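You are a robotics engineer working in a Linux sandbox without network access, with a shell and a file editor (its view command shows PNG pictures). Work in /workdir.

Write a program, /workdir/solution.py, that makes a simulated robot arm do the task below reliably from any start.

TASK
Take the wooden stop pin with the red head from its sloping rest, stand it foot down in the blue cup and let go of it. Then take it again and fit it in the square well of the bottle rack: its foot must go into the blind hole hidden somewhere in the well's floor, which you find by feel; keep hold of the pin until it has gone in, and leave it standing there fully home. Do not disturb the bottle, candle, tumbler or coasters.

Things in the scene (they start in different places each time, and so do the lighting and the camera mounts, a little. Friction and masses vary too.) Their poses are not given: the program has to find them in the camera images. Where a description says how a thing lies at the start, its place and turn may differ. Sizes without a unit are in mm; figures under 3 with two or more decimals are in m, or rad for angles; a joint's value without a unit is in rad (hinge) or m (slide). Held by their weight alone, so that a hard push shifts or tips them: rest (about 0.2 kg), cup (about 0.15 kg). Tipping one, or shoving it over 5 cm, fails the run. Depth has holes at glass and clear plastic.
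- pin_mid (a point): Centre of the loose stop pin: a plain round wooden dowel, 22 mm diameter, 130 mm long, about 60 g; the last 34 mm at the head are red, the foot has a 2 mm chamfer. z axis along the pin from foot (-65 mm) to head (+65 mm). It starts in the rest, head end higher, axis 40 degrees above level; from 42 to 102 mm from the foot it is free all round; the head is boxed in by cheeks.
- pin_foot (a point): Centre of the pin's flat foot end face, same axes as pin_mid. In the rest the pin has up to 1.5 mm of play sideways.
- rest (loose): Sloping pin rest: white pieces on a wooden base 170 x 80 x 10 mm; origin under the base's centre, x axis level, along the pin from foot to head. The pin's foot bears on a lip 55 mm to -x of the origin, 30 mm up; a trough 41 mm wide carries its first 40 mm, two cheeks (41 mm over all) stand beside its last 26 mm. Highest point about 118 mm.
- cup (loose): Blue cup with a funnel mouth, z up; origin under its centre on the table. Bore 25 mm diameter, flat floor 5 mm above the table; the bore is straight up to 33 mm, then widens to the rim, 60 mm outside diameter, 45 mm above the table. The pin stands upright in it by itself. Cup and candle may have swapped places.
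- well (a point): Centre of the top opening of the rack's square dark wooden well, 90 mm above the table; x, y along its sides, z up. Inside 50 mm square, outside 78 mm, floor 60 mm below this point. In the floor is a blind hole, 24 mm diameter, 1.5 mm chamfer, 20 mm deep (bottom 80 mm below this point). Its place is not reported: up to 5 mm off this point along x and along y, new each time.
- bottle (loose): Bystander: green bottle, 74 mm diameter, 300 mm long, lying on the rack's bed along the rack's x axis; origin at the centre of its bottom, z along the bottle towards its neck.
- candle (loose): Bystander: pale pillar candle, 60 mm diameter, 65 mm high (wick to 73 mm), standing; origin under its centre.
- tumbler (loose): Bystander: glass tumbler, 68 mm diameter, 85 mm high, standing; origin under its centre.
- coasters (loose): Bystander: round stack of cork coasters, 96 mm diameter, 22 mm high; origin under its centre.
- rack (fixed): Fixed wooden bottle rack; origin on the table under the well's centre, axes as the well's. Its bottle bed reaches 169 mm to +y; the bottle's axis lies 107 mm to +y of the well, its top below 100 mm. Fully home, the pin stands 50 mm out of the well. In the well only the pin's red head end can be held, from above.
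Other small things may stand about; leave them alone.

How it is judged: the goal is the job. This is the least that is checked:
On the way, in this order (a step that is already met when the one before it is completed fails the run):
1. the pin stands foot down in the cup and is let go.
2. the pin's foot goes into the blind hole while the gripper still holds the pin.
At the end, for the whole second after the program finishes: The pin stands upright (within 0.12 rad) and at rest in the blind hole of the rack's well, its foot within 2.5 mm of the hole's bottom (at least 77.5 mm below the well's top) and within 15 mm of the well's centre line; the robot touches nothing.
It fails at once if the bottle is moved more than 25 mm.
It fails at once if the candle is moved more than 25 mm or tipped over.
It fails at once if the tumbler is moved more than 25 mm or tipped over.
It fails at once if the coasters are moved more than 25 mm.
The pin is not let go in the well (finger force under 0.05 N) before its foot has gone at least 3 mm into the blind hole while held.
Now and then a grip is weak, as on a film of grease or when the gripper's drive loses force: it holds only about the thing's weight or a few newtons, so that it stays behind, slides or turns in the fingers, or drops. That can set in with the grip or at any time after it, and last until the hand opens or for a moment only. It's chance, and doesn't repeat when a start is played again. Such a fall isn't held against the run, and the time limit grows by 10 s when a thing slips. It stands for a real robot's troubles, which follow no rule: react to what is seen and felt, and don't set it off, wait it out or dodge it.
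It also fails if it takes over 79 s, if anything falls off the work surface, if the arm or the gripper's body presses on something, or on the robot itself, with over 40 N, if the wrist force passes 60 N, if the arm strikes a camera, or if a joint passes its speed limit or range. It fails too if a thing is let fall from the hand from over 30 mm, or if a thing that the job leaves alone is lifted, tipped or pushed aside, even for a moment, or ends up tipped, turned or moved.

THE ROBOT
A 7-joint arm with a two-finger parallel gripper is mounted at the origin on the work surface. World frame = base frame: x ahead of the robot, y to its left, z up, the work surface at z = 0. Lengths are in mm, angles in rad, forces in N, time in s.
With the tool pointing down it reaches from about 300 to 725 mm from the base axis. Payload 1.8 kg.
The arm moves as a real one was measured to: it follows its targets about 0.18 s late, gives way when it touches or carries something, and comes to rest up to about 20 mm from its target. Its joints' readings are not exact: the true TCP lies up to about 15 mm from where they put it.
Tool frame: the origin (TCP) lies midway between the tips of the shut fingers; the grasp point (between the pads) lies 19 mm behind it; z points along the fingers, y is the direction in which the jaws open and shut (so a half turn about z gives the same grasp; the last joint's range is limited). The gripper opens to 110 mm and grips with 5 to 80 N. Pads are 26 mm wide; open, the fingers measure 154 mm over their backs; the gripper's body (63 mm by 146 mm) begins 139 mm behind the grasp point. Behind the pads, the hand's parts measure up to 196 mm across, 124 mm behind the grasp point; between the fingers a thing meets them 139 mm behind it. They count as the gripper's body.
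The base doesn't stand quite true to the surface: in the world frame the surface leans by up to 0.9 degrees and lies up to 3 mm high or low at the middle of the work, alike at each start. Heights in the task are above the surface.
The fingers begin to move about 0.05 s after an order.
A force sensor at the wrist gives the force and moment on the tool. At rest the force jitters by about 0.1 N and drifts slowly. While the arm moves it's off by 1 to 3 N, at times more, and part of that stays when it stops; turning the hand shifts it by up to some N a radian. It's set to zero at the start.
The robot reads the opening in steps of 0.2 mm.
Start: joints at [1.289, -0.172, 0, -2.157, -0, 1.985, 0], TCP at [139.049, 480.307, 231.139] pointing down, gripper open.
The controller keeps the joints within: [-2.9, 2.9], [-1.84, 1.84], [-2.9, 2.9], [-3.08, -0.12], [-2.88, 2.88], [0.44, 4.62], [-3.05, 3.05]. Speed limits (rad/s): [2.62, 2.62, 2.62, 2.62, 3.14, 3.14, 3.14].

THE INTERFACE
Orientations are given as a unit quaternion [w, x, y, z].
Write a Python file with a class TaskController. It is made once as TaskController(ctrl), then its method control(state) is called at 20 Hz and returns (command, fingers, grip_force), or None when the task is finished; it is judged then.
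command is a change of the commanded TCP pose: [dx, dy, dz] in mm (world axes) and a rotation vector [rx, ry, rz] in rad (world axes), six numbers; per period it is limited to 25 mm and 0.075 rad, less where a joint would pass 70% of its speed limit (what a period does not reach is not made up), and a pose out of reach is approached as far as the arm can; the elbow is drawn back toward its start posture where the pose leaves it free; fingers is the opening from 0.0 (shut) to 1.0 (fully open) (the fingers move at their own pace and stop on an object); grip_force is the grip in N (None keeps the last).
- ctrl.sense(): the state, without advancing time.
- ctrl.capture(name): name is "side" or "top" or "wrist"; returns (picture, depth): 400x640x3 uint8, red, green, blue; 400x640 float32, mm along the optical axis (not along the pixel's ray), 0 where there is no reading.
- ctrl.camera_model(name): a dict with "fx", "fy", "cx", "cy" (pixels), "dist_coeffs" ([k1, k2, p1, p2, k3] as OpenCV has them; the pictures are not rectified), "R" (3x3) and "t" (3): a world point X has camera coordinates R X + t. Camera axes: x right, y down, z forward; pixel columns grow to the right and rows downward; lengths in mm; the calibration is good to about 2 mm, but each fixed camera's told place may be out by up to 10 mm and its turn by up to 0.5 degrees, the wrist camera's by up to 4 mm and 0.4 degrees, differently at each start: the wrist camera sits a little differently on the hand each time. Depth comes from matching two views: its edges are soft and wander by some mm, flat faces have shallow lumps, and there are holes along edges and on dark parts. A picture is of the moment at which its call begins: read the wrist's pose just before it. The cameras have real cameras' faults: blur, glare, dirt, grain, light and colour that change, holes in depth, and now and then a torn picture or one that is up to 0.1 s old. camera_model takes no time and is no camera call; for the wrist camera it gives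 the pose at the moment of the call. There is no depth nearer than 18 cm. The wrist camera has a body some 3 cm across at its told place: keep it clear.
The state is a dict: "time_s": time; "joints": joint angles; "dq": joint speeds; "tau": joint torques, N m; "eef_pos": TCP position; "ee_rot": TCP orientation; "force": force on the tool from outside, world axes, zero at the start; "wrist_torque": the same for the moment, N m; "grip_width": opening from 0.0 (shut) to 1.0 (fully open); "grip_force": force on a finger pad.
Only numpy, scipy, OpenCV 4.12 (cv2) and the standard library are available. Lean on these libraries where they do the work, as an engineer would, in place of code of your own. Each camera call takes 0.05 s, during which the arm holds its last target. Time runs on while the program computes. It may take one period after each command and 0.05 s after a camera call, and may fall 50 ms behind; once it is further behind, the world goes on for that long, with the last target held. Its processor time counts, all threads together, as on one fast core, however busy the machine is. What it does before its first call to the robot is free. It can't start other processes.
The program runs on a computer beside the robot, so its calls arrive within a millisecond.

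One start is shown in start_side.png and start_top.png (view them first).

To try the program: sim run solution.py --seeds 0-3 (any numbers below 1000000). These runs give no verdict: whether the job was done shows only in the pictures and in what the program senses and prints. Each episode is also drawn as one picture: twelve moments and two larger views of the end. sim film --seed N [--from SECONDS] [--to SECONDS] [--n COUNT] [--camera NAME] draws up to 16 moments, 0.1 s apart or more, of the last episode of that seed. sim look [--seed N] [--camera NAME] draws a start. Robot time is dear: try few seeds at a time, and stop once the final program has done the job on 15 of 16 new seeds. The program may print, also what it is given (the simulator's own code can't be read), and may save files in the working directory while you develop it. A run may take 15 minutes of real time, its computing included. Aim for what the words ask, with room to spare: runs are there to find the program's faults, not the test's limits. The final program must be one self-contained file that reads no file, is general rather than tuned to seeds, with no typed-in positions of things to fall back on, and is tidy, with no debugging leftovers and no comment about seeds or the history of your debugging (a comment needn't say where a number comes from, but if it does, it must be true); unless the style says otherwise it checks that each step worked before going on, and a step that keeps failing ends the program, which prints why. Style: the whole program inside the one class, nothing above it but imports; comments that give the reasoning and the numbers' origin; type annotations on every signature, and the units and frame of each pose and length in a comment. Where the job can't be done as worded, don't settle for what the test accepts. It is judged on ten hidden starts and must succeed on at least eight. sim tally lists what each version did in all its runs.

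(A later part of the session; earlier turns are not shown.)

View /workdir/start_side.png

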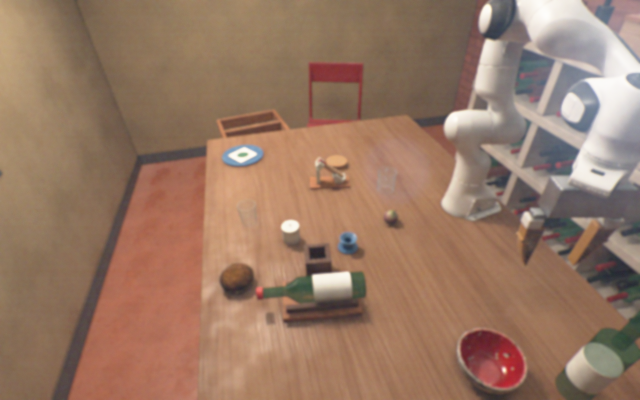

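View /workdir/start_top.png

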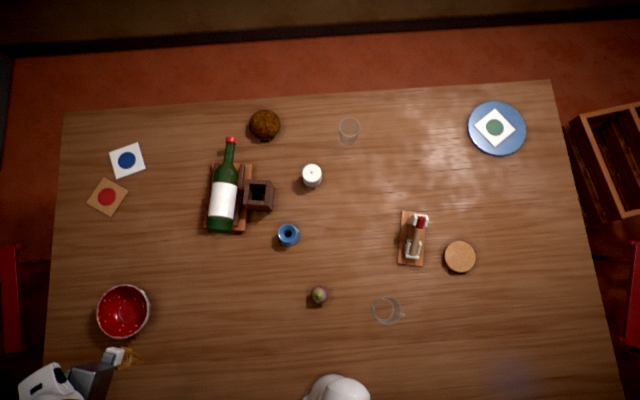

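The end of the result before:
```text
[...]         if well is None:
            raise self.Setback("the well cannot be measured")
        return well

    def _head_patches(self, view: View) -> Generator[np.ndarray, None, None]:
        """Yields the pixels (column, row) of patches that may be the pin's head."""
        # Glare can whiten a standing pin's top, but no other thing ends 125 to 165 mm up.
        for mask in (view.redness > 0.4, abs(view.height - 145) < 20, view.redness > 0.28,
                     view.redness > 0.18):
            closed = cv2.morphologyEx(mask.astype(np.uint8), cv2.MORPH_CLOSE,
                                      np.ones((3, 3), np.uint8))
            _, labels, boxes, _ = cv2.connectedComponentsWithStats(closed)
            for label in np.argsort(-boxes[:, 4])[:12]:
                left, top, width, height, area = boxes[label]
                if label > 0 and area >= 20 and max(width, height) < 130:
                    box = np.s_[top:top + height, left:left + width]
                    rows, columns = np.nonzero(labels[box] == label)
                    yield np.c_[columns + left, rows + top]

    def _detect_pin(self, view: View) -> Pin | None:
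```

```bash
cd /workdir && sed -n 1,420p solution.py
```

```bash
cd /workdir && sed -n 420,820p solution.py
```

```bash
cd /workdir && sed -n 820,1200p solution.py; sim tally
```

```text
import contextlib
import itertools
import math
from collections import Counter, deque
from collections.abc import Callable, Generator
from typing import Any, NamedTuple

import cv2
import numpy as np
from scipy.optimize import least_squares
from scipy.spatial.transform import Rotation


class TaskController:
    """Stands the pin in the cup, takes it again by its head and fits it in the well.

    The top camera says roughly where things are, the wrist camera measures them, and
    the blind hole is found by sliding the pin's foot over the well's floor. The job is
    a generator that yields one command per control period.

    Units are mm, rad, N and s. Points and poses are in the world frame unless a comment
    says tool frame; a "height" is measured from the table's surface.
    """

    Command = tuple[np.ndarray, float, float]  # TCP change (mm, rad, world), opening, grip (N)
    Steps = Generator[Command, None, Any]  # a part of the job, run with "yield from"

    class Setback(Exception):
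        """A step did not work; the job backs off and goes on from what it then sees."""

    class Pose(NamedTuple):
        pos: np.ndarray  # TCP, mm, world
        rot: Rotation  # tool axes to world axes

    class Pin(NamedTuple):
        head: np.ndarray  # centre of the head's end face, mm; world, or tool frame if held
        axis: np.ndarray  # unit vector from foot to head, same frame

    class View(NamedTuple):
        redness: np.ndarray  # per pixel: up to about 0.2 on wood, 0.3 to 0.7 on the head
        points: np.ndarray  # per pixel, mm, world; NaN where there is no depth
        height: np.ndarray  # per pixel, mm above the table; NaN likewise
        up: np.ndarray  # the table's unit normal, world
        level: float  # up . X for the points X of the table, mm
        eye: np.ndarray  # the camera's place, mm, world
        axes: np.ndarray  # world axes to camera axes
        name: str  # which camera

    # The pin, from the task (mm).
    RADIUS, LENGTH, RED = 11.0, 130.0, 34.0
    # Least upward part of the axis of a pin that is taken by its head: between that in the
    # rest (0.64) and that of a pin leaning right across the well (about 0.8).
    STANDING = 0.72
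    # Heights from the task (mm).
    CUP_FLOOR, CUP_RIM, WELL_FLOOR, WELL_RIM, HOLE_BOTTOM = 5.0, 45.0, 30.0, 90.0, 10.0
    # Travelling height (mm): 20 mm over the rest, the tallest thing in the work area.
    CLEAR = 138.0
    # Height of the empty hand when it looks (mm): 20 mm over a pin on the well's floor.
    LOOKOUT = 180.0
    # Opening round the pin (mm): 12 mm to spare on each side. Grip (N): enough that
    # friction under the foot cannot turn the pin in the pads.
    OPEN, GRIP = 46.0, 50.0

    # The arm's links (modified DH: a in mm, d in mm, sine of the twist) and the distances
    # from joint 7 to the flange and the TCP (mm). They reproduce the reported TCP pose.
    LINKS = ((0, 333, 0), (0, 0, -1), (0, 316, 1), (82.5, 0, 1), (-82.5, 384, -1),
             (0, 0, 1), (88, 0, 1))
    FLANGE, TOOL = 107.0, 348.3
    # The joints' lower and upper limits, from the robot's description (rad).
    LIMITS = np.array([[-2.9, -1.84, -2.9, -3.08, -2.88, 0.44, -3.05],
                       [2.9, 1.84, 2.9, -0.12, 2.88, 4.62, 3.05]])
    # True joint angle less its reading (rad), calibrated for this arm by making wrist
    # views of the table and the cup from many poses agree.
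    JOINT_OFFSET = np.array([0.0, 0.002, 0.0057, -0.0063, 0.0248, -0.0075, -0.0044])
    # The arm is a spring at each joint (N m/rad) and one at the flange (N/m, N m/rad),
    # with dry friction (N m); checked or fitted against logged moves and torques.
    JOINT_SPRING = np.diag([40.0, 30.0, 50.0, 25.0, 35.0, 25.0, 10.0])
    FLANGE_SPRING = np.diag([400.0] * 3 + [15.0] * 3)
    FRICTION = np.array([0.7, 1.2, 0.7, 0.95, 0.83, 0.58, 0.5])
    # Joint error (rad) at which friction is cancelled in full; wider for joints 1 and 3,
    # which slide while the elbow drifts and would otherwise ring.
    FRICTION_BAND = np.array([0.008, 0.002, 0.008, 0.002, 0.003, 0.002, 0.003])
    # Joint travel per period (rad) on planned moves: about a third of the speed limits.
    JOINT_STEP = np.array([0.04] * 4 + [0.06] * 3)
    # Place of the wrist camera as its model gives it (mm, tool frame).
    CAMERA = np.array([82.0, -18.0, -221.0])

    # Height map over the arm's reach: cell (mm), first cell (mm, world x, y), size.
    CELL, CORNER, CELLS = 4.0, np.array([120.0, -720.0]), (190, 360)

    def __init__(self, ctrl: Any) -> None:
        self.ctrl = ctrl
        self.script = self._job()

        # Cameras, by name: each pixel's ray (camera frame), the matrix and the distortion.
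        self.rays: dict[str, np.ndarray] = {}
        self.lens: dict[str, tuple[np.ndarray, np.ndarray]] = {}
        self.mount = np.zeros(3)  # wrist camera's true less told place, mm, tool frame

        # The scene; all but the table are filled in by _survey.
        self.up = np.array([0.0, 0.0, 1.0])  # the table's normal near the work in hand, world
        self.level = 0.0  # up . X for the points X of the table there, mm
        self.well = np.zeros(3)  # the point of the table under the well's centre, mm, world
        self.cup = np.zeros(3)  # the same for the cup
        self.solids = np.zeros((0, 3))  # points on tall things, mm, world
        self.glass = np.zeros((0, 3))  # points where glass may be, mm, world
        self.pin: TaskController.Pin | None = None  # where the loose pin is expected, world
        self.held: TaskController.Pin | None = None  # the pin in the hand, tool frame

        # How far the job has got.
        self.cup_known = False  # nothing can have moved the cup since it was measured
        self.released = False  # the pin was let go and has not been looked at since
        self.stood = False  # the pin has been seen standing free in the cup
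        self.entered = False  # the foot went into the hole during the last grip
        self.faults = 0  # how often the present grip has slipped or failed

        # The servo.
        self.opening = 110.0  # ordered opening, mm
        self.untouched = 0  # for how many periods the pads have felt nothing
        self.tare = np.zeros(3)  # the force sensor's reading without contact, N, world
        self.trim = np.zeros(7)  # integrator, in units of each joint's friction
        self.path: deque[TaskController.Pose] = deque(maxlen=6)  # references, oldest first

    def control(self, state: dict[str, Any]) -> Command | None:
        """The next command, or None once the job is done or given up."""
        self._read(state)
        return next(self.script, None)

    # ------------------------------------------------------------------ the job

    def _job(self) -> Steps:
        """Does whichever step is due, judged from where the pin is and how it is held."""
        self.command = self.reported  # the controller's target, as the joints would read it
        self._rebase()
        setbacks: Counter[str] = Counter()
        surveyed = False
        while True:
            try:
                if not surveyed:
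                    yield from self._survey()
                    surveyed = True
                if self.held is None:
                    pin, view = yield from self._find_pin()
                    if self.entered and self._stands_at(pin, self.well, self.HOLE_BOTTOM):
                        print("Done: the pin stands fully home in the hole.")
                        return
                    self._take_stock(pin, view)
                    yield from self._pick(pin, view)
                # The well needs a firm grip on the head; the cup is the place to get one.
                if self.stood and self._grip_suits_well():
                    yield from self._fit_in_well()
                else:
                    yield from self._stand_in_cup()
            except self.Setback as setback:
                setbacks[str(setback)] += 1
                if setbacks[str(setback)] > 3:
                    print(f"Giving up: {setback}, four times over.")
                    return
                print(f"Trying again: {setback}.")
                yield from self._back_off()

    def _take_stock(self, pin: Pin, view: View) -> None:
        """Notes what a view of the loose pin (world), which is not home, says of the job."""
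        released, self.released = self.released, False
        if self._stands_at(pin, self.cup, self.CUP_FLOOR):
            self.stood = self.cup_known = True
            self.cup = pin.head - (self.LENGTH + self.CUP_FLOOR) * self.up
        elif released:
            raise self.Setback("the pin is not standing where it was let go")
        elif not self.cup_known:  # if this view shows the cup, that saves a trip to it
            with contextlib.suppress(self.Setback):
                self.cup, self.cup_known = self._measure_cup(view), True

    def _survey(self) -> Steps:
        """Finds the stations from above, then measures the well and the cup close up."""
        top = self._view("top")
        relief = self._relief(top)
        self.up, self.level = top.up, top.level
        self.well, _ = self._match(top, relief, "well")
        self.cup, _ = self._match(top, relief, "cup")
        rest, heading = self._match(top, relief, "rest")  # origin (mm, world) and yaw
        solids, glass = self._clutter(top)
        self._calibrate_mount()

        view = yield from self._look(self.well + self.WELL_RIM * self.up, 0.0)
        seen = self._measure_well(view)
        # The top camera's place is out by up to 10 mm; the well shows by how much.
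        shift = seen - self.well  # mm, world
        self.well, self.cup = seen, self.cup + shift
        self.solids, self.glass = solids + shift, glass + shift
        # The task puts the foot at (-55, 0, 30) mm in the rest's frame, the pin at 40 degrees.
        turn = Rotation.from_euler("z", heading)
        axis = turn.apply([math.cos(0.698), 0.0, math.sin(0.698)])
        self.pin = self.Pin(rest + shift + turn.apply([-55, 0, 30]) + self.LENGTH * axis, axis)
        yield from self._find_cup()

    def _find_cup(self) -> Steps:
        """Measures the cup from above."""
        yaw = float(np.clip(self._yaw_at(self.pose), -1.2, 1.2))  # little turning either way
        # With the pin in the hand, look from aside so that it does not hide the cup.
        aside = [0.0, 0.0, 0.0] if self.held is None else [-10.0, -90.0, 0.0]  # mm, tool frame
        view = yield from self._look(self.cup + self._attitude(yaw).apply(aside), yaw)
        self.cup, self.cup_known = self._measure_cup(view), True

    def _find_pin(self) -> Steps:
        """Returns the loose pin (world) and the wrist view in which it was measured."""
        for _ in range(6):
            if self.pin is None:
                self.pin = yield from self._search_for_pin()
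            spot = self._along(self.pin, 65)  # the camera goes over this point (mm, world)
            if not 280 < math.hypot(*spot[:2]) < 760:  # mm; tilting adds a little reach
                raise self.Setback("the pin lies out of reach")
            yaw = self._yaw_at(self.pose)
            if self.pin.axis @ self.up > self.STANDING:
                # From right above, its head would hide its tilt: stand off (mm, tool frame).
                spot = spot + self._attitude(yaw).apply([70.0, -18.0, 0.0])
            elif self.pin.axis @ self.up > 0.3:  # sloping: look along it, as it will be gripped
                yaw = math.atan2(self.pin.axis[1], self.pin.axis[0])
            view = yield from self._look(spot, yaw)
            pin = self._fit_pin(view, self.pin, False) or self._detect_pin(view)
            expected, self.pin = self.pin, pin
            # Trust only a look from within 20 mm of the right place, and a pin on the table
            # only once two looks agree to 4 mm, as it may still be rolling.
            if pin is not None and (np.linalg.norm(pin.head - expected.head)
                                    < (20 if pin.axis @ self.up > 0.3 else 4)):
                return pin, view
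        raise self.Setback("the pin cannot be measured")

    def _search_for_pin(self) -> Steps:
        """Returns the pin (world) after it has fallen. Looks from where the hand is, then
        from high over the work area, then with the arm drawn aside for the top camera."""
        self.opening = 110.0
        for place in (None, (440.0, 0.0, 300.0), (250.0, 400.0, 300.0)):  # TCP, mm, world
            if place is not None:
                yield from self._move(self.Pose(np.array(place), self._attitude(0.0)))
            yield from self._hold()
            for name in ("wrist", "top"):
                pin = self._detect_pin(self._view(name))
                if pin is not None:
                    return pin
        raise self.Setback("the pin is nowhere to be seen")

    def _pick(self, pin: Pin, view: View) -> Steps:
        """Grips the pin (world) and lifts it clear."""
        grasp = self._plan_grasp(pin, view)
        self.opening = self.OPEN
        yield from self._travel(self._backed(grasp))
        yield from self._move(grasp, speed=70, settle=0.8)
        for _ in range(3):
            self.opening = 0.0
            yield from self._hold(9)  # the fingers close and the pin settles between them
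            if not 13 < self.width < 24:  # the soft pads give by up to 7 mm
                raise self.Setback("the fingers did not close on the pin")
            if self.pad_force > 0.5 * self.GRIP:
                break
            self.opening = self.OPEN  # the pads report a feeble grip: take another
            yield from self._hold(6)
        else:
            raise self.Setback("the gripper has no strength")
        # The jaws centre the pin in their own plane, y = 0 of the tool frame.
        held = self._to_tool(pin)
        self.held = self.Pin(held.head * [1, 0, 1], self._unit(held.axis * [1, 0, 1]))
        self.faults, self.entered = 0, False
        # A standing or leaning pin has to leave its bore along its own axis.
        way = pin.axis if pin.axis @ self.up > self.STANDING else self.up
        # Rise (mm) until the foot clears everything, even if the pin should swing down.
        hang = np.linalg.norm(self._along(self.held, 0))
        rise = (self.CLEAR + hang - self._height(grasp.pos)) / (way @ self.up)
        yield from self._move(self.Pose(grasp.pos + rise * way, grasp.rot), speed=150)

    def _stand_in_cup(self) -> Steps:
        """Stands the held pin in the cup and lets go of it."""
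        if not self.cup_known:
            yield from self._find_cup()
        yaw = yield from self._bring_over(self.cup, self.CUP_FLOOR)
        self.cup_known = False
        yield from self._move(self._upright(self.cup, self.CUP_RIM + 2, yaw), 90, 0.8)
        # Light and short: the cup is held by its weight alone.
        yield from self._feel_down(self.cup, self.CUP_FLOOR, yaw, push=2.5, reach=5.0)
        yield from self._let_go()

    def _fit_in_well(self) -> Steps:
        """Finds the blind hole by feel, presses the held pin home and lets go of it."""
        yaw = yield from self._bring_over(self.well, self.HOLE_BOTTOM)
        if not self._grip_suits_well():
            self.faults += 2  # enough to send it back to the cup for a fresh grip
            raise self.Setback("the grip gave way on the way to the well")
        yield from self._move(self._upright(self.well, self.WELL_FLOOR + 8, yaw), 90, 1.0)
        # The hole is up to 7 mm off centre; the walls leave the pin 14 mm.
        yield from self._feel_down(self.well, self.HOLE_BOTTOM, yaw, push=3.5, reach=11.0)
        self.entered = True
        # Seat it: a harder push gets past any rubbing in the bore.
        yield from self._sink(self._foot(), self.HOLE_BOTTOM, yaw, 7.0)
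        yield from self._let_go()

    def _grip_suits_well(self) -> bool:
        """Whether the pin is held firmly and lengthwise, by 12 to 40 mm of its head end: any
        more, and the finger tips would come within 10 mm of the rim as it goes home."""
        return bool(self.faults < 2 and self.pad_force > 0.5 * self.GRIP
                    and self.held.axis[2] < -math.cos(0.4)
                    and self.held.head[2] < -12 and np.linalg.norm(self.held.head) < 40)

    def _bring_over(self, place: np.ndarray, floor: float) -> Steps:
        """Holds the pin upright over place (mm, world) and returns the hand's yaw.

        floor is the height (mm) the foot will go down to; the hand needs room there.
        """
        self.level = float(self.up @ place)  # heights are truest from the table right there
        obstacles = np.vstack([self.solids, self.glass])
        yaws = math.atan2(place[1], place[0]) + np.radians(np.arange(-120, 121, 15))
        for _ in range(3):
            poses = [self._upright(place, floor, yaw) for yaw in yaws]
            yaw = yaws[self._choose(poses, obstacles, margin=35.0)]
            yield from self._travel(self._upright(place, self.CLEAR, yaw))
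            yield from self._hold()
            self._watch_grip()
            # A lean of up to 0.15 rad is taken out on the way down.
            if self._to_world(self.held).axis @ self.up > math.cos(0.15):
                return yaw
        raise self.Setback("the pin keeps turning in the fingers")

    def _feel_down(self, place: np.ndarray, bottom: float, yaw: float, push: float,
                   reach: float) -> Steps:
        """Works the foot down to the height bottom (mm) in a bore that is up to reach (mm)
        from place (mm, world), pressing with about push (N).

        Chamfers or funnel let the foot sink as it nears the bore, so sinking as far as it
        will and spiralling from there, in turn, leads it in.
        """
        yield from self._hold(3)
        self.tare, spot = self.force, place
        for _ in range(6):
            yield from self._sink(spot, bottom, yaw, push)
            # A hand that slides down the pin feels just like a pin that goes in, so look.
            self._watch_grip()
            if self._height(self._foot()) < bottom + 6:  # mm: far down the straight bore
                return
            self._check_footing(place, reach)
            if not (yield from self._spiral(place, reach, yaw, push)):
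                break
            spot = self._foot()
        self.faults += 1
        raise self.Setback("the pin's foot found no way in")

    def _check_footing(self, place: np.ndarray, reach: float) -> None:
        """Ends the feeling about, within reach (mm) of place (mm, world), if the pin has
        been knocked askew or the grip cannot drag its foot."""
        # The hole's 2 mm of play over its 20 mm of depth admit a lean of 0.1 rad.
        if (self._to_world(self.held).axis @ self.up < math.cos(0.08)
                or math.hypot(*(self._foot() - place)[:2]) > reach + 5):
            raise self.Setback("the pin turned in the fingers")
        if self.faults > 1 or self.pad_force < 0.5 * self.GRIP:
            self.faults += 1
            raise self.Setback("the grip gave way while feeling for the bore")

    def _sink(self, spot: np.ndarray, bottom: float, yaw: float, push: float) -> Steps:
        """Lowers the foot at spot (mm, world) until push (N) moves it no further or it is
        past the height bottom (mm)."""
        self._rebase()
        height = lowest = self._height(self._foot())  # mm: the reference, the lowest reached
        stalled = 0  # periods in touch without gaining 0.5 mm
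        for _ in range(100):
            load, actual = self.force - self.tare, self._height(self._foot())
            upward = load @ self.up
            if actual < lowest - 0.5:
                lowest, stalled = actual, 0
            if stalled > 5 or actual < bottom - 5:
                return
            # Give way to a sideways force beyond the sensor's noise: it points to the bore.
            side = load - upward * self.up
            spot = spot + 0.15 * self._unit(side) * np.clip(np.linalg.norm(side) - 1.0, 0.0, 3.0)
            if upward > 1.5:  # N: touching. Press by force, as a lower target would skid it.
                height, stalled = actual, stalled + 1
                yield self._servo(self._upright(spot, height, yaw), push, np.zeros(3))
            else:
                height -= 1.1  # 22 mm/s
                yield self._servo(self._upright(spot, height, yaw))

    def _spiral(self, place: np.ndarray, reach: float, yaw: float, push: float) -> Steps:
        """Slides the foot outward under push (N), within reach (mm) of place (mm, world).
        Returns whether it dipped."""
        self._rebase()
        centre, effort, angle, periods = self._foot(), push, 0.0, 0
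        level = self._height(centre)
        # 4 mm between turns, as the two chamfers catch the foot within 4.5 mm.
        while (radius := 4.0 * angle / math.tau) < reach + 2:
            periods += 1
            if periods % 60 == 0:  # every 3 s: in a weak grip the foot would stay behind
                self._watch_grip()
                self._check_footing(place, reach)
            height = self._height(self._foot())
            if height < level - 1.0:  # mm: more than sliding over the flat floor gives
                return True
            angle += 0.55 / max(1.5, radius)  # 11 mm/s
            offset = centre + radius * np.array([math.cos(angle), math.sin(angle), 0.0]) - place
            offset *= reach / max(math.hypot(*offset[:2]), reach)
            load = self.force - self.tare
            upward = load @ self.up
            # The effort makes up for joint friction, so that the sensor reads the push.
            effort = float(np.clip(effort + 0.1 * (push - upward), 0.0, push + 3))
            yield self._servo(self._upright(place + offset, height, yaw), effort,
                              load - upward * self.up)
        return False

    def _let_go(self) -> Steps:
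        """Opens the fingers and withdraws upward."""
        self.pin, self.held, self.released = self._to_world(self.held), None, True
        # Take the load off first, or the soft arm would lurch as the fingers open.
        self._rebase()
        here = self.pose
        for _ in range(4):
            yield self._servo(here)
        self.opening = self.OPEN
        yield from self._hold(5)
        rise = self.LOOKOUT - self._height(here.pos)
        yield from self._move(self.Pose(here.pos + rise * self.up, here.rot), speed=150)

    def _back_off(self) -> Steps:
        """After a setback, rises straight up to where the hand can move freely."""
        self._rebase()
```

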